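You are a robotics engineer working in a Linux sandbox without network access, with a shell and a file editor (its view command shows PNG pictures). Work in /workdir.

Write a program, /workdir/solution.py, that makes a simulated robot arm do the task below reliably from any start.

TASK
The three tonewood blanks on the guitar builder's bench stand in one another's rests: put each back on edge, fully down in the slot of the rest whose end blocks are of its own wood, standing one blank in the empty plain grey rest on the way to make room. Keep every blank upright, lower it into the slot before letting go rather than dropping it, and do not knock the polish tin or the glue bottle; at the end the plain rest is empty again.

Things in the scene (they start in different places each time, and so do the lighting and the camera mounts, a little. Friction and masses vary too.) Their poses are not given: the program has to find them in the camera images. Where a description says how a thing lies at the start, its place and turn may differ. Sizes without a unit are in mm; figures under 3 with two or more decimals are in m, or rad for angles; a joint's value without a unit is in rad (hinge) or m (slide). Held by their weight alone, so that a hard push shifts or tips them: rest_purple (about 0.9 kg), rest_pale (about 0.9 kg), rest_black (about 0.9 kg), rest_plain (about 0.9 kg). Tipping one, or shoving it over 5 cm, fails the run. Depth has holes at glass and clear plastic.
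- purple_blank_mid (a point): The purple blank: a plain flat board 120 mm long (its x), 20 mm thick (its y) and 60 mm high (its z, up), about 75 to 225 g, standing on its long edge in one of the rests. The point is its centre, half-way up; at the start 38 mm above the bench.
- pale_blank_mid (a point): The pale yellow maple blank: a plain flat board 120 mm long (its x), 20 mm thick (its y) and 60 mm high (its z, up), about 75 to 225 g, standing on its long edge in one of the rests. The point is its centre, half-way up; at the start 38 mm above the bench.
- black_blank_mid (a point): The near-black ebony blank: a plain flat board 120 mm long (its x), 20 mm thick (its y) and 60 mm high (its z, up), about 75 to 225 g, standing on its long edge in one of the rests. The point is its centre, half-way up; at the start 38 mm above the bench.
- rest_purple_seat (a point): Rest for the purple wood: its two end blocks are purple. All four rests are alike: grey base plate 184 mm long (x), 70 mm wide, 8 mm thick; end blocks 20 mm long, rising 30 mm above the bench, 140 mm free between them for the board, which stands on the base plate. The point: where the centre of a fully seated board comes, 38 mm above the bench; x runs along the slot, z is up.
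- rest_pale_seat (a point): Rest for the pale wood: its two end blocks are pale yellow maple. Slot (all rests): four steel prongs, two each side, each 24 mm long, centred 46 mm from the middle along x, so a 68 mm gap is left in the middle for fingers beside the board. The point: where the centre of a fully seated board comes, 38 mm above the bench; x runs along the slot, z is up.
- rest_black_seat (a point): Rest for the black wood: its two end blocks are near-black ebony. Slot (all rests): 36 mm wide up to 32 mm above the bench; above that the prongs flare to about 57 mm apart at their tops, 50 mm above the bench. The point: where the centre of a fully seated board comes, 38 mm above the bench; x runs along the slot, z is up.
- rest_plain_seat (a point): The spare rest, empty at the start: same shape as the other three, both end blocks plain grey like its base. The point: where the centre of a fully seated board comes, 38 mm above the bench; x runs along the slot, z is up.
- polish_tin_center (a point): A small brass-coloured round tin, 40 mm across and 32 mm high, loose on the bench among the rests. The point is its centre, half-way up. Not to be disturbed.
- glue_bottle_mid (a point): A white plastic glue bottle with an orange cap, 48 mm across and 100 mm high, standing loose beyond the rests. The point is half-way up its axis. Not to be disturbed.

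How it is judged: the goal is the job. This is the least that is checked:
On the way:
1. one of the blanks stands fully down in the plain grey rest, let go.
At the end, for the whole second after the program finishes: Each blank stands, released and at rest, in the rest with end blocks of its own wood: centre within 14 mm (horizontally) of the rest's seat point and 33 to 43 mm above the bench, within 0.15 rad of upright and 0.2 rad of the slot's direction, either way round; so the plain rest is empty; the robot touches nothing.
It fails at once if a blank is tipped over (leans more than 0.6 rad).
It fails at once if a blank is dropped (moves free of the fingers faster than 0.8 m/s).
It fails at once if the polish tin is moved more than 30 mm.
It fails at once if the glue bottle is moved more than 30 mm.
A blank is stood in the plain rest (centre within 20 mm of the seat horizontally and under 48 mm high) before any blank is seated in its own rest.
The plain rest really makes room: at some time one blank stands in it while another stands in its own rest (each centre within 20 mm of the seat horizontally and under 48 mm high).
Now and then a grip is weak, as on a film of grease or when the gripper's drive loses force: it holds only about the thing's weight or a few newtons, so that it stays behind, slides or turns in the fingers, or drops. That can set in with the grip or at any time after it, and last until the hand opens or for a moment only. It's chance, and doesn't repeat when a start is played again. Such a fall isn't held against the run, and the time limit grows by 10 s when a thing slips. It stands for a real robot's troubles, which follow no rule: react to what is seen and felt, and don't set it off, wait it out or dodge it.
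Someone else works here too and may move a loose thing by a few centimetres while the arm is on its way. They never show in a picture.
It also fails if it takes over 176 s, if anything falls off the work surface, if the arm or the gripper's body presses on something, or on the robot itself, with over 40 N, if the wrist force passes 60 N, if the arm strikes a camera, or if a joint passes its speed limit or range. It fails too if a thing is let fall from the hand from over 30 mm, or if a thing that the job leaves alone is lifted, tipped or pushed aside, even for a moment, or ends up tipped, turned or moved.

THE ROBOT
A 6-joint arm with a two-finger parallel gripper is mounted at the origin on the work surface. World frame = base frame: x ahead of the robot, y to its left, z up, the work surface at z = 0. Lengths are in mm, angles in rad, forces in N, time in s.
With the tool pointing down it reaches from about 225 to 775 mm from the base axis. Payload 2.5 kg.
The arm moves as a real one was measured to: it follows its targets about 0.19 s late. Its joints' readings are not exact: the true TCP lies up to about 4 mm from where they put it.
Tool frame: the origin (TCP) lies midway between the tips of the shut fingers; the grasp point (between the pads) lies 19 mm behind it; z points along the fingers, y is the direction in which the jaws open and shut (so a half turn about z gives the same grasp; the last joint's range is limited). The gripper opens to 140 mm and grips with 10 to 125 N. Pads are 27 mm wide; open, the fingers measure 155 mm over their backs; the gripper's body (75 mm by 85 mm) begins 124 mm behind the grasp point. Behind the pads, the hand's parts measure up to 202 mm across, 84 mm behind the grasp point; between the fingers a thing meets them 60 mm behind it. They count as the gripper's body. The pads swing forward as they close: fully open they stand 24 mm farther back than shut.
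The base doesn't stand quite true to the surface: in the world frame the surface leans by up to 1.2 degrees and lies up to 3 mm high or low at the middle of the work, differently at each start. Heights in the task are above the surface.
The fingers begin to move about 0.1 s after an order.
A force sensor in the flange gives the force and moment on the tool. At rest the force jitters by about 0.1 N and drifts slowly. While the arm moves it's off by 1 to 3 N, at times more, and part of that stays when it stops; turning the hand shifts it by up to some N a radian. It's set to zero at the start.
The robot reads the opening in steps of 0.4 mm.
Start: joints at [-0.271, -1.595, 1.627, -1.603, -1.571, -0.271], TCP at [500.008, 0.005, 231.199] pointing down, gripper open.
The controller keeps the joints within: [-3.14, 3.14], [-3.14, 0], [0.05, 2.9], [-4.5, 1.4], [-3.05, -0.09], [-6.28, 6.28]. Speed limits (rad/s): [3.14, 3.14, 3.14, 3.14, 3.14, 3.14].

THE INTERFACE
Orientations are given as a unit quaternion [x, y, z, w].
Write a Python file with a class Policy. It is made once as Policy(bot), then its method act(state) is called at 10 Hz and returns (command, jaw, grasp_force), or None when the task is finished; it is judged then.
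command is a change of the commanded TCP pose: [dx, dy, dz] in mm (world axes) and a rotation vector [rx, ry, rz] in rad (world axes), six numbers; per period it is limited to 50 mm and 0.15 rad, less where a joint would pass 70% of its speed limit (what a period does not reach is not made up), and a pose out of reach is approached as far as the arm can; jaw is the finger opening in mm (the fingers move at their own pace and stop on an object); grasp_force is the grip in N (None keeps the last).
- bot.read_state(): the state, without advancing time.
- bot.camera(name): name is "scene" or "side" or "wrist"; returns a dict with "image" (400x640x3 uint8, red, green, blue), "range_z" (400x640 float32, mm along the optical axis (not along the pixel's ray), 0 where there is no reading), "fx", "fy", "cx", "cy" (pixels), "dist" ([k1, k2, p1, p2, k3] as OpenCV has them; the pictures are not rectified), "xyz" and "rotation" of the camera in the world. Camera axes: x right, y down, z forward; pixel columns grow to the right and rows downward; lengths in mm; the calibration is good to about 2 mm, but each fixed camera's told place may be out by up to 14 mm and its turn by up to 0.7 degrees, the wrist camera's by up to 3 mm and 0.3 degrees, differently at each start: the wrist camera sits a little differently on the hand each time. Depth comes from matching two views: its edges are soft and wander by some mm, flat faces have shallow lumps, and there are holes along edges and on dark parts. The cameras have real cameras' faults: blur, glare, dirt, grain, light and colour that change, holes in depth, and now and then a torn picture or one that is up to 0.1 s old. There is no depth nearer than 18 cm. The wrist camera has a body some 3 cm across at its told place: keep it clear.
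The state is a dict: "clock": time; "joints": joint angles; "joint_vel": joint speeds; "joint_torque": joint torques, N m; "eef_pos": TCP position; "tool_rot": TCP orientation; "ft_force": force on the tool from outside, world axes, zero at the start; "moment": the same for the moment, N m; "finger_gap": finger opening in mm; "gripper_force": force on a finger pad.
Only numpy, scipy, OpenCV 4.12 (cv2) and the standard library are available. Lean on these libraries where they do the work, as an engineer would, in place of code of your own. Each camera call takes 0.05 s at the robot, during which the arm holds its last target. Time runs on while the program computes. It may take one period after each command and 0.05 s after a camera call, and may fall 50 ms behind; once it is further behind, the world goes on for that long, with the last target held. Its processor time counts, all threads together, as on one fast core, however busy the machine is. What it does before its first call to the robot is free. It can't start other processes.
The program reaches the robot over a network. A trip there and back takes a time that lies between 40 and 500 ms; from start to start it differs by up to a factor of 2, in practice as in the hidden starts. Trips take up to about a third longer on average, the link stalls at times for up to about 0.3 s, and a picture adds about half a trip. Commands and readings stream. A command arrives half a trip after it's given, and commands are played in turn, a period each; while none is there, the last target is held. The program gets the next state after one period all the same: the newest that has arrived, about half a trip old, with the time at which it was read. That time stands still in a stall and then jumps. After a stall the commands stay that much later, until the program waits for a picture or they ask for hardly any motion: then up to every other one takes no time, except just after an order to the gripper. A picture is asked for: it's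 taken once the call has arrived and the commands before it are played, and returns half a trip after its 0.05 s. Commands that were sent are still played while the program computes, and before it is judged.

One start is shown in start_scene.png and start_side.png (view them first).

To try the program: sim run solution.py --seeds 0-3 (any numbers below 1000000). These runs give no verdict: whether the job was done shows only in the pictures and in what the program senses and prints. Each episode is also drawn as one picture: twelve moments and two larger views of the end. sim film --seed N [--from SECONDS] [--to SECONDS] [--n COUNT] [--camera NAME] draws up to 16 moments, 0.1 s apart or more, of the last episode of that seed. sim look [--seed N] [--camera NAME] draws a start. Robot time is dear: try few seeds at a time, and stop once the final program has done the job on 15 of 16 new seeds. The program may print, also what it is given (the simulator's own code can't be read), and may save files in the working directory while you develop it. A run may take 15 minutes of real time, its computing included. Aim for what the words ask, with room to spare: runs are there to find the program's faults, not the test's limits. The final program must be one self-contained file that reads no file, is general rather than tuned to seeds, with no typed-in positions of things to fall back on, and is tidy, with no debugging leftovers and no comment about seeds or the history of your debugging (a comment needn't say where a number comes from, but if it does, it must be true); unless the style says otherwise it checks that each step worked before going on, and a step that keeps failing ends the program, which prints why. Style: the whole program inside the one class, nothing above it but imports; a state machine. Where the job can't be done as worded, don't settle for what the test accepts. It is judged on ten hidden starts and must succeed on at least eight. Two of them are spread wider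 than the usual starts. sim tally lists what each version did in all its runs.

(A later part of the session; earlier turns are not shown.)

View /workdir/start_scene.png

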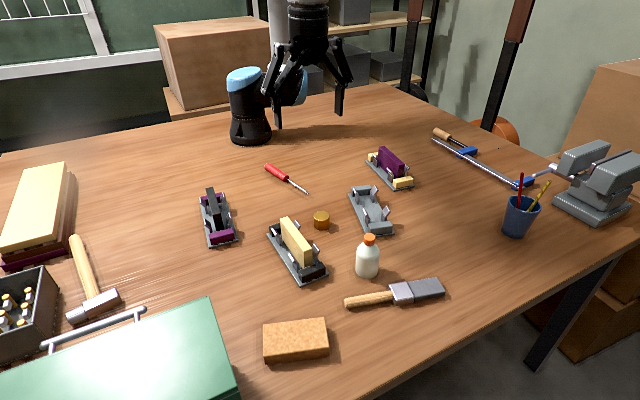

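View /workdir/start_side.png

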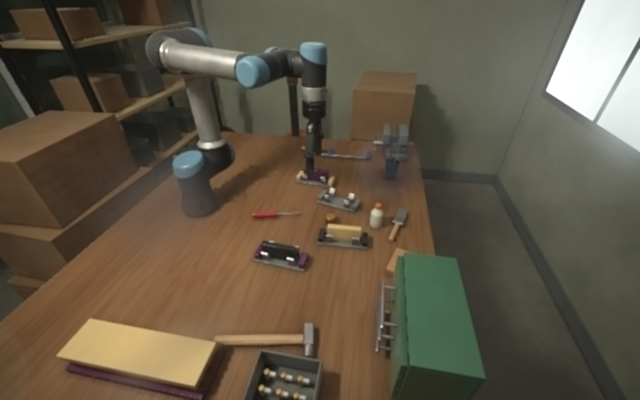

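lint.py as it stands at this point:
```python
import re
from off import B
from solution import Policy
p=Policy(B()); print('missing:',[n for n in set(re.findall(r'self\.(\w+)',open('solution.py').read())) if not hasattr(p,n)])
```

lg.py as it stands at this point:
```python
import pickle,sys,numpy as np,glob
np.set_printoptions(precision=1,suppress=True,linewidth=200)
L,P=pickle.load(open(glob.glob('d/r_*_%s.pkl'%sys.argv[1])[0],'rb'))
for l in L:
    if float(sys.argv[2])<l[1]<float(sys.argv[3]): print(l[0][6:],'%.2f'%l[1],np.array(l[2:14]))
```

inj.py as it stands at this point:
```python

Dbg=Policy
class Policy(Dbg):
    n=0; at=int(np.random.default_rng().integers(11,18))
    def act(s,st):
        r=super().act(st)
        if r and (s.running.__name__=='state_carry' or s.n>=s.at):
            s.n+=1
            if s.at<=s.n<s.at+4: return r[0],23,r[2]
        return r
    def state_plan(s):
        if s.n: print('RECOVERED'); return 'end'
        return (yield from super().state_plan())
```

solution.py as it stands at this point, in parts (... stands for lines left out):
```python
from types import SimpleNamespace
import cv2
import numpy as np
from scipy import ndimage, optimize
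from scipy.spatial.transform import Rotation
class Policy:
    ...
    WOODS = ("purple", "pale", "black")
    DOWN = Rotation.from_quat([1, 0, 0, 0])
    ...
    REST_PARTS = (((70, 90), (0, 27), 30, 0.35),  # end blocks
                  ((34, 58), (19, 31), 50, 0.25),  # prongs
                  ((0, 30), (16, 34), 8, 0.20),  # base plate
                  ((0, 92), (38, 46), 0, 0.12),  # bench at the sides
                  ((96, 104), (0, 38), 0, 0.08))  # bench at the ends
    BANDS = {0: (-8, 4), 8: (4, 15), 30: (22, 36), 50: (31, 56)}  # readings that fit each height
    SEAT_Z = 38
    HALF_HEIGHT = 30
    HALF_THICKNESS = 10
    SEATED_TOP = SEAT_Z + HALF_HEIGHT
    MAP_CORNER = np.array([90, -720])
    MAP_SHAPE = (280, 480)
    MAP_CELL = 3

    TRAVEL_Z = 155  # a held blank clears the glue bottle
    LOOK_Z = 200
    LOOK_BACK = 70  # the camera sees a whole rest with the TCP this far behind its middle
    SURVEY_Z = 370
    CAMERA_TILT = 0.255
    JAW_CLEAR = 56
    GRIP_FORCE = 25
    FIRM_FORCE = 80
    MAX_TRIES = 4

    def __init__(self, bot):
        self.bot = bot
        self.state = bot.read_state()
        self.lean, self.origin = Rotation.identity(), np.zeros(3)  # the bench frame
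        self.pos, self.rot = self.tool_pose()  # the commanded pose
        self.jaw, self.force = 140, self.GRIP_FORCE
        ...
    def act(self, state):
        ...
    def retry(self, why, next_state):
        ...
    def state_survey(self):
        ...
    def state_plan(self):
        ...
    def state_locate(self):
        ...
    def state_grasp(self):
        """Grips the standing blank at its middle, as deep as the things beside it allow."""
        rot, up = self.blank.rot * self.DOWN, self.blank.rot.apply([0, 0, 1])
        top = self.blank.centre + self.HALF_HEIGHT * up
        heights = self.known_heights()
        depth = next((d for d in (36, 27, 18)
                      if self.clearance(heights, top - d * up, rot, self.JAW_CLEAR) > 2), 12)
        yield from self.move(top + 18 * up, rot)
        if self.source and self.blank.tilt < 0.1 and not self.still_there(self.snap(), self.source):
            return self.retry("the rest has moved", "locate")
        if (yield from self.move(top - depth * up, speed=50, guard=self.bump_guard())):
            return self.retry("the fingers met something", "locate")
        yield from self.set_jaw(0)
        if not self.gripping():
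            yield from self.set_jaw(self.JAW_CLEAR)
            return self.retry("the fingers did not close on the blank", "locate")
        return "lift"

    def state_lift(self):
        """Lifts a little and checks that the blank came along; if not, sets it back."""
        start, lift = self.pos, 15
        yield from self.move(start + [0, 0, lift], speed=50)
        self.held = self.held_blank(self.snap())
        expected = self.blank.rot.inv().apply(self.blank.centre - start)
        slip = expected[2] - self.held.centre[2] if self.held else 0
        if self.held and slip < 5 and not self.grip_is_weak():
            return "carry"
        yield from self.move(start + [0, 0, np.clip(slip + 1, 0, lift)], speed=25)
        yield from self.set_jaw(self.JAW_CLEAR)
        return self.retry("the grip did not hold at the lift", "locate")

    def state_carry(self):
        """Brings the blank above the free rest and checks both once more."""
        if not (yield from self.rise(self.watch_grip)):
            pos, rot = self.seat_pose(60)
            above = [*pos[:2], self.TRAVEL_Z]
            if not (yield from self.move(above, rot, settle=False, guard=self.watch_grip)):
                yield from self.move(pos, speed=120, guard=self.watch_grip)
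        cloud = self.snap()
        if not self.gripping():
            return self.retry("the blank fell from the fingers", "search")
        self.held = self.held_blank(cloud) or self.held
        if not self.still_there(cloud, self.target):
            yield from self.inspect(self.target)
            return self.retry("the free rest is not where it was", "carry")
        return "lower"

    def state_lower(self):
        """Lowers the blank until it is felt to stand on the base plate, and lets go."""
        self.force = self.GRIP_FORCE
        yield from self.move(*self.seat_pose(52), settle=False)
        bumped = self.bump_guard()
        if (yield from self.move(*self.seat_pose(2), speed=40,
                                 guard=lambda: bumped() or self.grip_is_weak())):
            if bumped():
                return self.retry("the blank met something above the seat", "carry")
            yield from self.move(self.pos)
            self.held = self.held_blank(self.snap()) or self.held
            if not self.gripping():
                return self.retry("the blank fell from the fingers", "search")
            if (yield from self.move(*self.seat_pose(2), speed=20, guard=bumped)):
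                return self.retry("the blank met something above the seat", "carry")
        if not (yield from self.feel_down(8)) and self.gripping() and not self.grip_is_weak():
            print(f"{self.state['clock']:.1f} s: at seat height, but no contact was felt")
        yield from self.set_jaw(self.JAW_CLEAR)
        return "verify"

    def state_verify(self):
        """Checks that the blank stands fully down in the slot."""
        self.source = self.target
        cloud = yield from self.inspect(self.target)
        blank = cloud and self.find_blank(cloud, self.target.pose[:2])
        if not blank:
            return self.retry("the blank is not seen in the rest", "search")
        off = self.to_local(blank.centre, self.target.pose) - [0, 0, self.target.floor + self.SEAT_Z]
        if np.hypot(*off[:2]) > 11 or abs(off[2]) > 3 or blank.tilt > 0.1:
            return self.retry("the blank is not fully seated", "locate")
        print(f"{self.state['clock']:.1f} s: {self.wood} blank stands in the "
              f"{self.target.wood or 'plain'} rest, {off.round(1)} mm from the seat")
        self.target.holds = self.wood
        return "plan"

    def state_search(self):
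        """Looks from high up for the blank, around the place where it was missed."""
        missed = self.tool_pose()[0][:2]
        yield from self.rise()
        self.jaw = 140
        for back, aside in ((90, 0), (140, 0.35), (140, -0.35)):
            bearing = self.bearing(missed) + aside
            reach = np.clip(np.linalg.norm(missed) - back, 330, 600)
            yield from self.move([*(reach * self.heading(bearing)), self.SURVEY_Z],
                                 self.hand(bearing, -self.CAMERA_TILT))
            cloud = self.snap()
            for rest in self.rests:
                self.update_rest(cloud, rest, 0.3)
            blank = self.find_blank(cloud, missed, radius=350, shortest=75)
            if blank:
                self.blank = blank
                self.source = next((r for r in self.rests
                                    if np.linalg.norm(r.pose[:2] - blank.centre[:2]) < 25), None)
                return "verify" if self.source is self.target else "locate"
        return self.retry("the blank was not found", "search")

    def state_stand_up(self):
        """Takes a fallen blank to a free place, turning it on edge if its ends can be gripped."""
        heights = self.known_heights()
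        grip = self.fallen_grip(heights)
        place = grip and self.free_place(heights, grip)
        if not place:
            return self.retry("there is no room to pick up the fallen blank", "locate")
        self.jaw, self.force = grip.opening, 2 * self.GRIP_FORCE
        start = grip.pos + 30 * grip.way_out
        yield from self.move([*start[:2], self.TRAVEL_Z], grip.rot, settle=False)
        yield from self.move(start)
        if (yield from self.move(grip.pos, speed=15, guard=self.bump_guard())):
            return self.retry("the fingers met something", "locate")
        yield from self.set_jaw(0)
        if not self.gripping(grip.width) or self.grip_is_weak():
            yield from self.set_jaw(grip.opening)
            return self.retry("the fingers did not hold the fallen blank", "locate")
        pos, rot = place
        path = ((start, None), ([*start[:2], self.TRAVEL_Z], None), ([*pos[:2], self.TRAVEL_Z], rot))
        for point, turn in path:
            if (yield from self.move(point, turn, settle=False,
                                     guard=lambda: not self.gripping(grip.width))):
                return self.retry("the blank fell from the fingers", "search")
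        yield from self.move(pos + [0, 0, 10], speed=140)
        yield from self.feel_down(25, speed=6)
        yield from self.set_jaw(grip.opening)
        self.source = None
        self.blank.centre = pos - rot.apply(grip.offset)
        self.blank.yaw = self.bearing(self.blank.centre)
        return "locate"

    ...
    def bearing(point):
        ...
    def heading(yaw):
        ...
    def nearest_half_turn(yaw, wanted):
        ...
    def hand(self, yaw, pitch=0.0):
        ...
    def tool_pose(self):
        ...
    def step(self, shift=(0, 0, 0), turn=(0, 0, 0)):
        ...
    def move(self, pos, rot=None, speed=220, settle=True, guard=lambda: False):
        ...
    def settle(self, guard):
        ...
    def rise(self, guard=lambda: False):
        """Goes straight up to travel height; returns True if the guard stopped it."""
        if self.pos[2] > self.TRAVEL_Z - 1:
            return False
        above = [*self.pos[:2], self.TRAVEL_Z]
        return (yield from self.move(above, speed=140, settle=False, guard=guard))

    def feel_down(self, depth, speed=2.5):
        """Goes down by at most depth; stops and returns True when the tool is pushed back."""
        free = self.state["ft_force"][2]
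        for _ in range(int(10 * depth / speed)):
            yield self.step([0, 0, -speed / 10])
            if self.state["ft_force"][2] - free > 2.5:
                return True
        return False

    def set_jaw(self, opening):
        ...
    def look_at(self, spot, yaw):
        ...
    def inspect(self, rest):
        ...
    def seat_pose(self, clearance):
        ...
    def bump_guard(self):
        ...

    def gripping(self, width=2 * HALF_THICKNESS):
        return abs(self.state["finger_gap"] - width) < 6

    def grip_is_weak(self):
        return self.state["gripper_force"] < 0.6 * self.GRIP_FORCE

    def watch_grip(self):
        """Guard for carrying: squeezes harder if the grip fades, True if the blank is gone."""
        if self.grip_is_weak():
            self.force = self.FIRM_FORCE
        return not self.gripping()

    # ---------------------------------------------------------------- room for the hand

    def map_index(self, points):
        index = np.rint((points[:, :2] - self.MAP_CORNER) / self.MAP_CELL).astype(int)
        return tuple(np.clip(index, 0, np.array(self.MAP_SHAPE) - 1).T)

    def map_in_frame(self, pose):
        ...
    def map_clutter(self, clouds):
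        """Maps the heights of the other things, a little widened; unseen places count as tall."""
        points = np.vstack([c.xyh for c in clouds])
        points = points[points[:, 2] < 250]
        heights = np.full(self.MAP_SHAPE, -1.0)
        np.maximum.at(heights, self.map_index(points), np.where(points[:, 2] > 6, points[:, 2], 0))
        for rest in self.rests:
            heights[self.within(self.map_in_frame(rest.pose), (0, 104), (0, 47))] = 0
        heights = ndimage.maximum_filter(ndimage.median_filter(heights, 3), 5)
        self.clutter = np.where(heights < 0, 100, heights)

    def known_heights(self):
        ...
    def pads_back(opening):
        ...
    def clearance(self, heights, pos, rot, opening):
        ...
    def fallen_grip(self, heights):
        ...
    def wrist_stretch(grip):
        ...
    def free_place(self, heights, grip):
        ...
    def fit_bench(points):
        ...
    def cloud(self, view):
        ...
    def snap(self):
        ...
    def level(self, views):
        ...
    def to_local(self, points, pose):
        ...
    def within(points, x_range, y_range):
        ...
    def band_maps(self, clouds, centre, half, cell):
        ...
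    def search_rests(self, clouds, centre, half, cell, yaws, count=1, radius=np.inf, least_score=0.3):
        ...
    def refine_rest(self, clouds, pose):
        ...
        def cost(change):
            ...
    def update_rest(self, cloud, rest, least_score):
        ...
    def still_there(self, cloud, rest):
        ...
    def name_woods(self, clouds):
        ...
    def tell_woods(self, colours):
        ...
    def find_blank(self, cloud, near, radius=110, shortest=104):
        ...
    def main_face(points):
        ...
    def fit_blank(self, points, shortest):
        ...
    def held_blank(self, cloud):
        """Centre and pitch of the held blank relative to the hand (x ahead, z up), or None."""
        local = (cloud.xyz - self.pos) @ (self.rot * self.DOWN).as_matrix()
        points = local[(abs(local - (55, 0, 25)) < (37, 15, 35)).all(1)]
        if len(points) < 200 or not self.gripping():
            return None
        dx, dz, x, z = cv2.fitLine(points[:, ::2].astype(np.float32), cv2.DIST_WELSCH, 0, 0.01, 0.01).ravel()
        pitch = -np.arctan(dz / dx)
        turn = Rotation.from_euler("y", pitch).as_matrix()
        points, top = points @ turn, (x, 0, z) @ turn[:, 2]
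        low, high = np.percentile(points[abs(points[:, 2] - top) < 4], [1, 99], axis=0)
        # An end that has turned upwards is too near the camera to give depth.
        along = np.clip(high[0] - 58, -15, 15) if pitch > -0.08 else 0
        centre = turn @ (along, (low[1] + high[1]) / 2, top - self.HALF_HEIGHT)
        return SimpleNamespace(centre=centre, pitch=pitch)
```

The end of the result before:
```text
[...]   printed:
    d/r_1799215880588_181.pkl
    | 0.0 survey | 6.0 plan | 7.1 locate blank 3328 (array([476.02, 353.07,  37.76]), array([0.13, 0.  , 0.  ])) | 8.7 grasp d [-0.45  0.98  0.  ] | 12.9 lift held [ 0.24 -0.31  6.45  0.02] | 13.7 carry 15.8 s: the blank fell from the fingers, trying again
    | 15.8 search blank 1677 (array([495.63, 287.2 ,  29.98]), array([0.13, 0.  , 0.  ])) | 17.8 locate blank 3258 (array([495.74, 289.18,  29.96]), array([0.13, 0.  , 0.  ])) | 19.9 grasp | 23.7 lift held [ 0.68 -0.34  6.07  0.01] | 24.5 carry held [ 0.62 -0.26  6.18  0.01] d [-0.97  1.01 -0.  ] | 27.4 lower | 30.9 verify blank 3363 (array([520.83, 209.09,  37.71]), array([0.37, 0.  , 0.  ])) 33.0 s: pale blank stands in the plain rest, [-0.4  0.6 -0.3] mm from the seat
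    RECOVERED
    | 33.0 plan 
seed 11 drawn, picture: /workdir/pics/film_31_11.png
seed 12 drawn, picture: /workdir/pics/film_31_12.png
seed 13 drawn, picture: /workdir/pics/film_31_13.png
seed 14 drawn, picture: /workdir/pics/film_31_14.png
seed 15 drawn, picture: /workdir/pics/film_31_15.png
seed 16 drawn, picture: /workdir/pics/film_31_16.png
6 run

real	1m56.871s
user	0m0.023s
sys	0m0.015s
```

```bash
cd /workdir; python3 - <<'E'
s=open('solution.py').read()
def rep(a,b):
    global s
    assert a in s,a; s=s.replace(a,b)
rep('''        for rest in self.rests:
            local = self.map_in_frame(rest.pose)
''','''        for rest in self.rests:
            local = self.map_in_frame(rest.pose)
            heights = np.where(self.within(local, (0, 92), (0, 35)), 0, heights)
''')
rep('''        # An end that has turned upwards is too near the camera to give depth.
        along = np.clip(high[0] - 58, -15, 15) if pitch > -0.08 else 0
''','''        # An end that has risen in the hand is too near the camera to give depth.
        along = np.clip(high[0] - 58, -15, 15) if top - 60 * np.sin(pitch) < 41 else 0
''')
open('solution.py','w').write(s)
E
cat > inj2.py <<'E'

Dbg=Policy
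class Policy(Dbg):
    n=0
    def state_lower(s):
        if not s.n: s.held.centre[2]+=12
        s.n=1
        return (yield from super().state_lower())
    def state_plan(s):
        if s.n: print('RECOVERED'); return 'end'
        return (yield from super().state_plan())
E
rm -f d/r_*; cat solution.py tail.py inj2.py > bumptest.py; sim run bumptest.py --seeds 17-18
sed -i 's/integers(11,18)/integers(15,19)/' inj.py;  cat solution.py tail.py inj.py > droptest.py; sim run droptest.py --seeds 19-22
```

```text
seed 17: stopped at 20.41 s: the force at the wrist passed 60 N (20.41 s, 1.6 s of it while the program computed)
  peaks (forces smoothed over 0.04 s; joint_speed as a share of its limit): {'wrist_N': 60.39, 'joint_speed': 0.25}
  printed:
    d/r_1799215954700_460.pkl
    | 0.0 survey | 5.9 plan | 7.5 locate blank 3487 (array([ 611.73, -140.77,   37.15]), array([0.07, 0.  , 0.  ])) | 10.1 grasp d [-0.8   2.31  0.  ] | 14.3 lift held [-0.93 -0.42  6.31  0.02] | 15.1 carry held [-0.94 -0.54  6.52  0.01] d [ 0.12 -1.31  0.01] | 18.4 lower 20.3 s: the blank met something above the seat, trying again
    | 20.3 carry 
seed 18: stopped at 24.49 s: the force at the wrist passed 60 N (24.49 s, 1.77 s of it while the program computed)
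  peaks (forces smoothed over 0.04 s; joint_speed as a share of its limit): {'wrist_N': 61.46, 'joint_speed': 0.37}; upsets: ['rest_plain was moved 35 mm at 11.1 s']
  printed:
    d/r_1799215954859_244.pkl
    | 0.0 survey | 6.3 plan | 8.0 locate blank 3287 (array([462.36, 287.62,  34.65]), array([-0.36,  0.  ,  0.  ])) | 10.0 grasp d [0.16 1.37 0.01] | 14.3 lift held [ 1.82 -1.52  4.52  0.01] | 15.2 carry held [ 1.8  -1.5   4.78  0.01] d [29.9  16.49  0.01] 20.3 s: the free rest is not where it was, trying again
    held [ 1.69 -1.55  4.7   0.01] d [-0.3   1.13  0.  ] | 22.4 lower 24.4 s: the blank met something above the seat, trying again
    | 24.4 carry 
seed 17 drawn, picture: /workdir/pics/film_33_17.png
seed 18 drawn, picture: /workdir/pics/film_33_18.png
2 run
seed 19: ran (23.7 s, 1.87 s of it while the program computed)
  peaks (forces smoothed over 0.04 s; joint_speed as a share of its limit): {'wrist_N': 2.15, 'joint_speed': 0.28}
  printed:
    d/r_1799215992519_390.pkl
    | 0.0 survey | 5.9 plan | 7.2 locate blank 3427 (array([ 408.04, -182.58,   39.9 ]), array([-0.01,  0.  ,  0.  ])) | 9.9 grasp d [-1.    3.96 -0.  ] | 14.1 lift held [0.06 0.97 7.04 0.02] | 14.9 carry 17.5 s: the blank fell from the fingers, trying again
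    | 17.5 search blank 1417 (array([477.35,   6.11,  37.44]), array([0.08, 0.  , 0.  ])) | 19.9 verify blank 3431 (array([476.22,   4.9 ,  39.16]), array([0.07, 0.  , 0.  ])) 22.1 s: purple blank stands in the plain rest, [ 7.3 -2.3  0.3] mm from the seat
    RECOVERED
    | 22.1 plan 
seed 20: ran (48.43 s, 1.53 s of it while the program computed)
  peaks (forces smoothed over 0.04 s; joint_speed as a share of its limit): {'wrist_N': 36.79, 'joint_speed': 0.3}; upsets: ['rest_plain was moved 26 mm at 24.2 s']
  printed:
    d/r_1799215992703_296.pkl
    | 0.0 survey | 6.0 plan | 7.0 locate blank 3416 (array([481.23, -15.98,  37.12]), array([0.38, 0.  , 0.  ])) | 9.1 grasp d [-0.32  1.58  0.  ] | 13.6 lift held [ 1.53 -0.57 -8.81  0.01] 15.4 s: the grip did not hold at the lift, trying again
    | 15.4 locate blank 3303 (array([481.12, -17.35,  36.95]), array([0.38, 0.  , 0.  ])) | 17.4 grasp d [-0.48  1.22  0.01] | 21.6 lift held [ 1.7  -0.66  6.09  0.02] | 22.4 carry 25.1 s: the blank fell from the fingers, trying again
    | 25.1 search blank 2810 (array([499.57, 253.03,  28.78]), array([ 0.24,  0.01, -0.64])) | 27.3 locate blank 6985 (array([501.21, 251.81,  29.17]), array([ 0.24,  0.  , -0.66])) | 29.4 grasp 32.1 s: the fingers met something, trying again
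    | 32.1 locate blank 6602 (array([501.3 , 250.68,  29.74]), array([ 0.23,  0.  , -0.62])) | 34.5 grasp 37.1 s: the fingers met something, trying again
    | 37.1 locate blank 6732 (array([501.36, 250.49,  30.34]), array([ 0.22,  0.02, -0.6 ])) | 39.4 grasp 42.1 s: the fingers met something, trying again
    | 42.1 locate blank 6734 (array([501.96, 249.48,  30.01]), array([ 0.25, -0.02, -0.58])) | 44.4 grasp 47.0 s: giving up, the fingers met something
seed 21: ran (54.39 s, 2.21 s of it while the program computed)
  peaks (forces smoothed over 0.04 s; joint_speed as a share of its limit): {'wrist_N': 12.07, 'joint_speed': 0.41}
  printed:
    d/r_1799215992624_374.pkl
    | 0.0 survey | 5.9 plan | 7.5 locate blank 3480 (array([437.05,  13.48,  37.06]), array([0.12, 0.  , 0.  ])) | 9.5 grasp d [-0.54  1.75  0.01] | 13.8 lift held [ 1.06 -0.9   5.77  0.01] | 14.6 carry 17.2 s: the blank fell from the fingers, trying again
    | 17.2 search blank 3335 (array([536.98, 285.8 ,   9.48]), array([ 0.15, -0.  ,  1.57])) | 19.1 locate blank 7581 (array([536.74, 284.86,   8.79]), array([ 0.12, -0.  , -1.57])) 21.1 s: the blank lies on its side, trying again
    | 21.1 stand_up | 34.9 locate blank 3257 (array([583.71, 147.81,  28.75]), array([0.23, 0.  , 0.  ])) | 39.1 grasp | 42.9 lift held [ 1.49 -1.11  5.79  0.  ] | 43.7 carry held [ 1.47 -0.97  5.99  0.01] d [-3.27 -0.62 -0.01] | 47.0 lower | 50.6 verify blank 3424 (array([512.54, 349.93,  37.12]), array([0.15, 0.  , 0.  ])) 52.7 s: pale blank stands in the plain rest, [-0.9  0.1 -0.2] mm from the seat
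    RECOVERED
    | 52.7 plan 
seed 22: ran (37.67 s, 1.91 s of it while the program computed)
  peaks (forces smoothed over 0.04 s; joint_speed as a share of its limit): {'wrist_N': 5.44, 'joint_speed': 0.5}
  printed:
    d/r_1799215992510_553.pkl
    | 0.0 survey | 6.1 plan | 7.3 locate blank 3376 (array([441.72, -92.01,  37.33]), array([-0.37,  0.  ,  0.  ])) | 9.6 grasp d [-0.04  1.59 -0.01] | 13.9 lift held [ 0.06 -1.34  2.02  0.01] | 14.7 carry 17.2 s: the blank fell from the fingers, trying again
    | 17.2 search blank 2962 (array([ 537.52, -293.94,   38.61]), array([ 0.24, -0.01, -0.65])) | 19.7 verify blank 7592 (array([ 537.56, -295.09,   38.43]), array([ 0.23, -0.  , -0.65])) 22.1 s: the blank is not fully seated, trying again
    | 22.1 locate blank 7599 (array([ 537.49, -294.76,   38.65]), array([ 0.23,  0.02, -0.66])) | 22.9 grasp | 27.0 lift held [ 0.   -0.88  7.11  0.01] | 27.8 carry held [-0.21 -0.99  6.91  0.  ] d [-0.2   0.04  0.02] | 30.9 lower | 34.0 verify blank 3395 (array([ 537.4 , -306.91,   37.38]), array([0.26, 0.  , 0.  ])) 36.1 s: pale blank stands in the plain rest, [-0.1 -1.1 -0.5] mm from the seat
    RECOVERED
    | 36.1 plan 
seed 19 drawn, picture: /workdir/pics/film_37_19.png
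seed 20 drawn, picture: /workdir/pics/film_37_20.png
seed 21 drawn, picture: /workdir/pics/film_37_21.png
seed 22 drawn, picture: /workdir/pics/film_37_22.png
4 run
```

```bash
cd /workdir; python3 - <<'E'
s=open('solution.py').read()
def rep(a,b):
    global s
    assert a in s,a; s=s.replace(a,b)
def between(a,b,new):
    global s
    i=s.index(a); j=s.index(b,i); s=s[:i]+new+s[j:]
rep('    FIRM_FORCE = 80\n','    FIRM_FORCE = 80\n    LIGHT_FORCE = 13  # lets the blank slide in the fingers if it touches down early\n')
rep('< 0.6 * self.GRIP_FORCE','< 0.6 * min(self.force, self.GRIP_FORCE)')
between('        self.force = self.GRIP_FORCE\n        yield from self.move(*self.seat_pose(52)','    def state_verify','''        self.force = self.LIGHT_FORCE
        yield from self.move(*self.seat_pose(52), settle=False)
        bumped = self.bump_guard()
        blocked = yield from self.move(*self.seat_pose(16), speed=40, guard=bumped)
        if not blocked:
            self.held = self.held_blank(self.snap()) or self.held
            if not self.gripping():
                return self.retry("the blank fell from the fingers", "search")
            blocked = yield from self.move(*self.seat_pose(2), speed=20, guard=bumped)
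        if blocked:
            return self.retry("the blank met something above the seat", "carry")
        touched = yield from self.feel_down(8)
        if not touched and self.gripping() and not self.grip_is_weak():
            self.held = self.held_blank(self.snap()) or self.held
            if self.pos[2] > self.seat_pose(2)[0][2]:
                return self.retry("the blank did not reach the base plate", "carry")
        yield from self.set_jaw(self.JAW_CLEAR)
        return "verify"

''')
between('        depth = next((d for d','        yield from self.set_jaw(0)','''        grips = [(depth, opening) for depth in (36, 27, 18, 12) for opening in (self.JAW_CLEAR, 36)]
        clear = [(depth, opening) for depth, opening in grips
                 if self.clearance(heights, top - depth * up, rot, opening) > 2]
        clear = clear[3 * self.failures.get("the fingers met something", 0):]
        if not clear and self.blank.tilt > 0.3:
            return "stand_up"
        depth, opening = clear[0] if clear else grips[-1]
        self.jaw = opening
        yield from self.move(top + 18 * up, rot)
        seated = self.source and self.blank.tilt < 0.1
        if seated and not self.still_there(self.snap(), self.source):
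            return self.retry("the rest has moved", "locate")
        if (yield from self.move(top - depth * up, speed=50 if seated else 20, guard=self.bump_guard())):
            yield from self.move(top + 18 * up, settle=False)
            return self.retry("the fingers met something", "locate")
''')
rep('''            yield from self.set_jaw(self.JAW_CLEAR)
            return self.retry("the fingers did not close''','''            yield from self.set_jaw(opening)
            return self.retry("the fingers did not close''')
# the extra check after a missed touch can never trigger 6 mm below the seat; verify covers it
between('        touched = yield from self.feel_down(8)','        yield from self.set_jaw(self.JAW_CLEAR)\n        return "verify"','        yield from self.feel_down(8)\n')
open('solution.py','w').write(s)
E
python3 lint.py
cat > inj2.py <<'E'

Dbg=Policy
class Policy(Dbg):
    n=0
    def state_lower(s):
        if not s.n: s.held.centre[2]+=26
        s.n=1
        return (yield from super().state_lower())
    def state_plan(s):
        if s.n: print('RECOVERED'); return 'end'
        return (yield from super().state_plan())
E
rm -f d/r_*; cat solution.py tail.py inj2.py > bumptest.py; sim run bumptest.py --seeds 17-18
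sed -i 's/integers(15,19)/integers(15,18)/' inj.py;  cat solution.py tail.py inj.py > droptest.py; sim run droptest.py --seeds 12-13;  sim run droptest.py --seeds 20-20
```

```text
missing: []
seed 17: stopped at 19.73 s: the force at the wrist passed 60 N (19.73 s, 1.15 s of it while the program computed)
  peaks (forces smoothed over 0.04 s; joint_speed as a share of its limit): {'wrist_N': 60.8, 'joint_speed': 0.25}
  printed:
    d/r_1799216223343_162.pkl
    | 0.0 survey | 5.9 plan | 7.1 locate blank 3520 (array([ 610.83, -140.67,   37.17]), array([0.07, 0.  , 0.  ])) | 9.7 grasp d [-0.72  1.84  0.01] | 13.9 lift held [ 0.3  -0.33  6.12  0.01] | 14.7 carry held [-0.12 -0.49  6.61  0.02] d [-0.04 -1.31  0.01] | 18.0 lower 19.6 s: the blank met something above the seat, trying again
    | 19.6 carry 
seed 18: stopped at 23.82 s: the force at the wrist passed 60 N (23.82 s, 1.35 s of it while the program computed)
  peaks (forces smoothed over 0.04 s; joint_speed as a share of its limit): {'wrist_N': 61.45, 'joint_speed': 0.37}; upsets: ['rest_plain was moved 35 mm at 10.6 s']
  printed:
    d/r_1799216223513_172.pkl
    | 0.0 survey | 6.3 plan | 7.5 locate blank 3296 (array([462.76, 287.29,  35.07]), array([-0.35,  0.  ,  0.  ])) | 9.5 grasp d [0.2  1.16 0.01] | 13.8 lift held [ 1.23 -1.57  4.22  0.01] | 14.6 carry held [ 1.22 -1.5   4.4   0.01] d [30.15 16.51  0.01] 19.8 s: the free rest is not where it was, trying again
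    held [ 1.26 -1.55  4.52  0.02] d [-0.05  1.31  0.  ] | 21.9 lower 
seed 17 drawn, picture: /workdir/pics/film_39_17.png
seed 18 drawn, picture: /workdir/pics/film_39_18.png
2 run
seed 12: ran (23.78 s, 1.78 s of it while the program computed)
  peaks (forces smoothed over 0.04 s; joint_speed as a share of its limit): {'wrist_N': 3.83, 'joint_speed': 0.34}
  printed:
    d/r_1799216259472_358.pkl
    | 0.0 survey | 6.2 plan | 7.3 locate blank 3363 (array([583.67, 281.41,  34.9 ]), array([-0.31,  0.  ,  0.  ])) | 9.3 grasp d [-0.23  0.54  0.  ] | 13.7 lift held [ 1.16 -0.42  5.29  0.01] | 14.5 carry 17.0 s: the blank fell from the fingers, trying again
    | 17.0 search blank 1579 (array([431.88, 202.04,  37.36]), array([-0.06,  0.  ,  0.  ])) | 19.6 verify blank 3403 (array([432.27, 201.1 ,  35.22]), array([-0.06,  0.  ,  0.  ])) 22.0 s: purple blank stands in the plain rest, [ 8.5  1.5 -0.6] mm from the seat
    RECOVERED
    | 22.0 plan 
seed 13: ran (59.75 s, 1.82 s of it while the program computed)
  peaks (forces smoothed over 0.04 s; joint_speed as a share of its limit): {'wrist_N': 17.28, 'joint_speed': 0.56}; upsets: ['rest_plain was moved 32 mm at 10.4 s']
  printed:
    d/r_1799216259745_231.pkl
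    | 0.0 survey | 6.2 plan | 7.5 locate blank 3403 (array([557.22, 186.74,  36.18]), array([0.03, 0.  , 0.  ])) | 9.1 grasp d [-0.25  1.47  0.  ] | 13.5 lift held [ 0.43 -2.54  5.73  0.02] | 14.3 carry 16.8 s: the blank fell from the fingers, trying again
    | 16.8 search blank 3293 (array([589.17, 285.58,   9.16]), array([-0.34,  0.  , -1.55])) | 19.1 locate blank 7518 (array([588.57, 282.96,   8.3 ]), array([-0.38, -0.  ,  1.57])) 21.8 s: the blank lies on its side, trying again
    | 21.8 stand_up | 36.9 locate blank 3197 (array([366.92, 108.2 ,  28.76]), array([0.26, 0.  , 0.  ])) | 41.2 grasp | 46.8 lift held [ 0.4  -2.    5.53  0.01] | 47.7 carry held [-0.07 -2.12  5.72  0.01] d [-4.46 -1.76  0.  ] | 51.7 lower held [-0.11 -2.02  0.91  0.  ] | 55.9 verify blank 3504 (array([537.7 , 412.01,  36.44]), array([-0.09,  0.  ,  0.  ])) 58.0 s: pale blank stands in the plain rest, [-1.7  0.  -0.4] mm from the seat
    RECOVERED
    | 58.0 plan 
seed 12 drawn, picture: /workdir/pics/film_41_12.png
seed 13 drawn, picture: /workdir/pics/film_41_13.png
2 run
seed 20: ran (57.84 s, 1.94 s of it while the program computed)
  peaks (forces smoothed over 0.04 s; joint_speed as a share of its limit): {'wrist_N': 11.72, 'joint_speed': 0.4}; upsets: ['rest_plain was moved 26 mm at 16.3 s']
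  printed:
    d/r_1799216341377_355.pkl
    | 0.0 survey | 6.0 plan | 7.4 locate blank 3405 (array([481.2 , -16.11,  36.73]), array([0.38, 0.  , 0.  ])) | 9.5 grasp d [-0.37  1.36  0.  ] | 13.8 lift held [ 1.46 -0.65  6.29  0.01] | 14.6 carry 17.1 s: the blank fell from the fingers, trying again
    | 17.1 search blank 3425 (array([494.6 , 248.68,  13.14]), array([ 0.18,  0.01, -1.42])) | 19.1 locate blank 7810 (array([497.48, 249.15,  13.15]), array([ 0.21,  0.  , -1.43])) 21.2 s: the blank lies on its side, trying again
    | 21.2 stand_up | 35.8 locate blank 3235 (array([621.65, 157.17,  28.53]), array([0.23, 0.  , 0.  ])) | 40.0 grasp | 45.3 lift held [ 1.27 -0.7   6.24  0.01] | 46.1 carry held [ 1.53 -0.7   6.53  0.01] d [-1.13  0.73  0.03] | 49.4 lower held [ 1.45 -0.72  6.43  0.01] | 54.1 verify blank 3420 (array([432.19, 298.42,  36.32]), array([0.27, 0.  , 0.  ])) 56.2 s: purple blank stands in the plain rest, [-1.7  0.5 -0.4] mm from the seat
    RECOVERED
    | 56.2 plan 
seed 20 drawn, picture: /workdir/pics/film_42_20.png
1 run
```

```bash
cd /workdir; python3 lg.py 231 51 56; python3 lg.py 355 49 54.2 | awk 'NR%4==0'; sim film --seed 17 --from 19.0 --to 19.8 --n 8 --camera wrist
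```

```text
carry 51.10 [542.8 416.8  92.3 542.6 417.1 139.1   0.6   0.7  -2.   19.   24.3   0. ]
carry 51.20 [542.8 416.8  92.3 542.8 417.3 125.8  -1.5   1.2  -3.   19.   24.3   0. ]
carry 51.30 [542.8 416.8  92.3 542.7 417.3 112.    0.4  -0.2  -2.3  19.   24.3   0. ]
carry 51.40 [542.8 416.8  92.3 542.6 417.3 101.4   1.2   0.5  -1.9  19.   24.3   0. ]
carry 51.50 [542.8 416.8  92.3 542.5 417.2  95.6   0.6   1.2  -1.4  19.   24.3   0. ]
carry 51.60 [542.8 416.8  92.3 542.5 417.3  93.4  -0.1   0.4  -1.5  19.   24.3   0. ]
lower 51.70 [541.8 416.4  89.9 542.5 417.3  92.6  -0.    0.6  -1.3  19.   24.3   0. ]
lower 52.14 [539.9 415.5  85.  542.5 417.3  92.1   0.3   0.5  -1.2  19.   24.3   0. ]
lower 52.25 [538.9 415.1  82.6 542.5 417.3  92.1   0.3   0.6  -1.2  19.   24.3   0. ]
lower 52.35 [538.9 415.1  81.5 542.3 417.2  91.5   0.2   0.4  -1.5  19.   24.3   0. ]
lower 52.45 [538.9 415.1  78.4 541.4 416.8  89.2   0.7   0.3  -0.1  19.4  17.    0. ]
lower 52.55 [538.9 415.1  73.6 540.1 416.2  86.    0.9   0.2  -1.3  19.4  14.6   0. ]
lower 52.65 [538.9 415.1  67.7 539.2 415.8  83.6   1.    0.1  -1.1  19.4  14.6   0. ]
lower 52.75 [538.9 415.1  61.5 538.9 415.7  81.4  -0.1  -0.   -0.9  19.4  14.6   0. ]
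lower 52.85 [538.9 415.1  55.6 538.7 415.7  78.3   0.4   0.9  -1.   19.4  14.6   0. ]
lower 52.95 [538.9 415.1  50.8 538.7 415.6  73.9   0.3   0.8  -0.8  19.4  14.6   0. ]
lower 53.05 [538.9 415.1  47.7 538.7 415.6  68.5   0.1   1.4  -1.   19.4  14.6   0. ]
lower 53.15 [538.9 415.1  46.6 538.7 415.6  62.7   0.1   0.5  -0.6  19.4  14.6   0. ]
lower 53.25 [538.9 415.1  46.6 538.6 415.6  57.1   0.2   0.3  -2.1  19.4  14.6   0. ]
lower 53.35 [538.9 415.1  46.6 538.6 415.6  52.4   0.5   0.5  -1.8  19.4  14.6   0. ]
lower 53.45 [538.9 415.1  46.6 538.6 415.5  49.1   0.   -0.1  -1.6  19.4  14.6   0. ]
lower 53.55 [538.9 415.1  46.6 538.5 415.5  47.4   0.5   0.4  -1.3  19.4  14.6   0. ]
lower 53.65 [538.9 415.1  45.7 538.6 415.6  46.8   0.3   0.5  -1.1  19.4  14.6   0. ]
lower 54.01 [538.9 415.1  43.4 538.6 415.6  46.5   0.5   0.8  -1.   19.4  14.6   0. ]
lower 54.11 [538.8 415.   40.6 538.6 415.6  46.5   0.6   0.5  -1.   19.4  14.6   0. ]
lower 54.21 [538.8 415.   38.3 538.6 415.6  46.2   0.3   0.6  -1.   19.4  14.6   0. ]
lower 54.31 [538.8 415.   37.4 538.6 415.6  45.3   0.3   1.1  -1.1  19.4  14.6   0. ]
lower 54.41 [538.8 415.   37.4 538.6 415.6  43.4   0.8   0.   -1.5  19.4  14.6   0. ]
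lower 54.51 [538.8 415.   37.4 538.6 415.5  41.    0.1   0.9  -1.1  19.4  14.6   0. ]
lower 54.61 [538.8 415.   37.4 538.5 415.5  39.    0.6   0.4  -1.5  19.4  14.6   0. ]
lower 54.71 [538.8 415.   37.2 538.5 415.5  37.9   0.2   0.7  -1.2  19.4  14.6   0. ]
lower 54.81 [538.8 415.   36.9 538.6 415.5  37.5  -0.1   0.1  -1.5  19.4  14.6   0. ]
lower 54.91 [538.8 415.   36.7 538.5 415.5  37.3  -0.1   0.2  -1.2  19.4  14.6   0. ]
lower 55.01 [538.8 415.   36.4 538.6 415.5  37.2   0.    0.2  -0.9  19.4  14.6   0. ]
lower 55.11 [538.8 415.   36.2 538.6 415.5  37.    0.2   0.5  -1.3  19.4  14.6   0. ]
lower 55.21 [538.8 415.   35.9 538.6 415.5  36.8   0.1   0.3  -1.2  19.4  14.6   0. ]
lower 55.31 [538.8 415.   35.7 538.6 415.5  36.6   0.4   0.   -1.3  19.4  14.6   0. ]
lower 55.40 [538.8 415.   35.4 538.6 415.5  36.4   0.4  -0.2  -0.2  19.4  14.7   0. ]
lower 55.51 [538.8 415.   35.4 538.7 415.5  36.3   0.1  -0.3   1.6  19.4  14.9  56. ]
lower 55.61 [538.8 415.   35.4 538.7 415.5  36.1   0.4  -0.7   2.9  19.4  15.   56. ]
lower 55.71 [538.8 415.   35.4 538.8 415.5  36.    0.6  -1.    3.6  19.4  15.1  56. ]
lower 55.81 [538.8 415.   35.4 538.7 415.5  35.7   0.4   0.1   0.5  31.5   0.   56. ]
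verify 55.91 [538.8 415.   39.  538.7 415.5  35.5   0.4   0.1  -0.2  54.9   0.   56. ]
carry 49.33 [433.9 298.4  91.3 433.6 298.8  92.1  -0.9  -0.3  -1.8  19.4  24.5   0. ]
lower 50.07 [432.5 299.   81.  433.5 298.9  90.   -0.6  -0.   -1.5  19.4  24.5   0. ]
lower 50.46 [432.5 299.   60.9 432.3 299.4  80.2  -1.7  -0.2  -2.   19.4  24.6   0. ]
lower 50.86 [432.5 299.   46.1 432.3 299.4  60.7  -1.1  -0.6  -1.4  19.4  24.6   0. ]
lower 51.27 [432.5 299.   46.1 432.2 299.4  46.7  -0.8  -0.5  -1.2  19.4  24.6   0. ]
lower 51.89 [432.5 299.1  37.6 432.3 299.4  45.6  -1.   -0.6  -1.1  19.4  24.6   0. ]
lower 52.29 [432.6 299.1  32.2 432.3 299.4  37.2  -1.5  -0.9  -1.2  19.4  24.6   0. ]
lower 52.69 [432.6 299.1  31.9 432.3 299.4  32.2  -1.1  -0.3  -1.4  19.4  24.6   0. ]
lower 53.08 [432.6 299.1  30.9 432.3 299.4  31.8  -1.   -0.5  -1.7  19.4  24.6   0. ]
lower 53.48 [432.6 299.1  29.9 432.3 299.4  30.8  -1.   -0.2  -1.   19.4  24.5   0. ]
lower 53.89 [432.6 299.1  29.7 432.6 299.5  30.1  -1.3  -0.5   2.9  19.4  25.1  56. ]
picture: /workdir/pics/part_1_17.png
```

```bash
cd /workdir; python3 - <<'E'
s=open('solution.py').read()
def rep(a,b):
    global s
    assert a in s,a; s=s.replace(a,b)
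def between(a,b,new):
    global s
    i=s.index(a); j=s.index(b,i); s=s[:i]+new+s[j:]
between('    GRIP_FORCE = 25','    MAX_TRIES','    GRIP_FORCE = 14  # light, so that a blank that touches down early slides in the fingers\n    END_GRIP_FORCE = 50\n')
rep('        self.force = self.LIGHT_FORCE\n','')
rep('< 0.6 * min(self.force, self.GRIP_FORCE)','< 0.7 * self.force')
rep('2 * self.GRIP_FORCE','self.END_GRIP_FORCE')
s=s.replace('END_GRIP_FORCE','FALLEN_GRIP_FORCE')
between('    def watch_grip','    # ---------------------------------------------------------------- room','')
between('        if not (yield from self.rise(self.watch_grip))','        cloud = self.snap()','''        pos, rot = self.seat_pose(60)
        if not (yield from self.travel(pos, rot, 2 * self.HALF_THICKNESS)):
            return self.retry("the blank fell from the fingers", "search")
        yield from self.move(pos, speed=120)
''')
between('        path = ((start, None)','        yield from self.move(pos + [0, 0, 10]','''        yield from self.move(start, settle=False)
        if not (yield from self.travel(pos, rot, grip.width)):
            return self.retry("the blank fell from the fingers", "search")
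''')
rep('''    def feel_down(''','''    def travel(self, pos, rot, width):
        """Takes the held blank to travel height above pos; returns False if it is lost."""
        def lost():
            return not self.gripping(width)

        return not ((yield from self.rise(lost))
                    or (yield from self.move([*pos[:2], self.TRAVEL_Z], rot, settle=False, guard=lost)))

    def feel_down(''')
open('solution.py','w').write(s)
E
python3 lint.py; rm -f d/r_*; cat solution.py tail.py inj2.py > bumptest.py; sim run bumptest.py --seeds 17-18
```

```text
missing: []
seed 17: ran (30.54 s, 1.88 s of it while the program computed)
  peaks (forces smoothed over 0.04 s; joint_speed as a share of its limit): {'wrist_N': 44.48, 'joint_speed': 0.25}
  printed:
    d/r_1799216866191_683.pkl
    | 0.0 survey | 5.9 plan | 7.4 locate blank 3486 (array([ 611.53, -140.52,   36.88]), array([0.07, 0.  , 0.  ])) | 10.0 grasp d [-0.51  1.73  0.01] | 14.2 lift held [-0.5  -0.31  6.76  0.02] | 15.0 carry held [-0.77 -0.47  7.01  0.02] d [ 0.12 -1.26  0.01] | 18.2 lower 20.0 s: the blank met something above the seat, trying again
    | 20.0 carry held [-2.5  -0.49 12.65  0.04] d [ 0.24  0.35 -0.  ] | 22.5 lower held [-2.55 -0.36 12.78  0.04] | 26.6 verify blank 3432 (array([450.57,  -9.99,  37.37]), array([-0.4,  0. ,  0. ])) 28.8 s: purple blank stands in the plain rest, [-0.6  0.9  0. ] mm from the seat
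    RECOVERED
    | 28.8 plan 
seed 18: ran (43.58 s, 2.25 s of it while the program computed)
  peaks (forces smoothed over 0.04 s; joint_speed as a share of its limit): {'wrist_N': 43.6, 'joint_speed': 0.37}; upsets: ['rest_plain was moved 35 mm at 11.0 s']
  printed:
    d/r_1799216866191_625.pkl
    | 0.0 survey | 6.3 plan | 7.8 locate blank 3300 (array([462.6 , 287.33,  34.86]), array([-0.36,  0.  ,  0.  ])) | 9.8 grasp d [-0.16  1.37  0.01] | 14.2 lift held [  1.41  -1.51 -10.05   0.01] 15.9 s: the grip did not hold at the lift, trying again
    | 15.9 locate blank 3186 (array([461.94, 285.59,  34.91]), array([-0.36,  0.  ,  0.  ])) | 17.9 grasp d [0.01 1.15 0.01] | 22.2 lift held [ 1.05 -1.58  4.58  0.02] | 23.1 carry held [ 1.21 -1.53  4.69  0.02] d [29.99 16.52  0.01] 28.3 s: the free rest is not where it was, trying again
    held [ 1.17 -1.5   4.65  0.01] d [ 0.2   1.82 -0.01] | 30.4 lower 32.3 s: the blank met something above the seat, trying again
    | 32.3 carry held [-0.56 -1.49  9.35  0.04] d [-0.03 -0.36 -0.  ] | 34.8 lower held [-0.37 -1.58  9.21  0.03] | 39.7 verify blank 2901 (array([493.58, 171.01,  35.12]), array([-0.41,  0.  ,  0.  ])) 41.9 s: black blank stands in the plain rest, [-1.4  1.4 -0.9] mm from the seat
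    RECOVERED
    | 41.9 plan 
seed 17 drawn, picture: /workdir/pics/film_44_17.png
seed 18 drawn, picture: /workdir/pics/film_44_18.png
2 run
```

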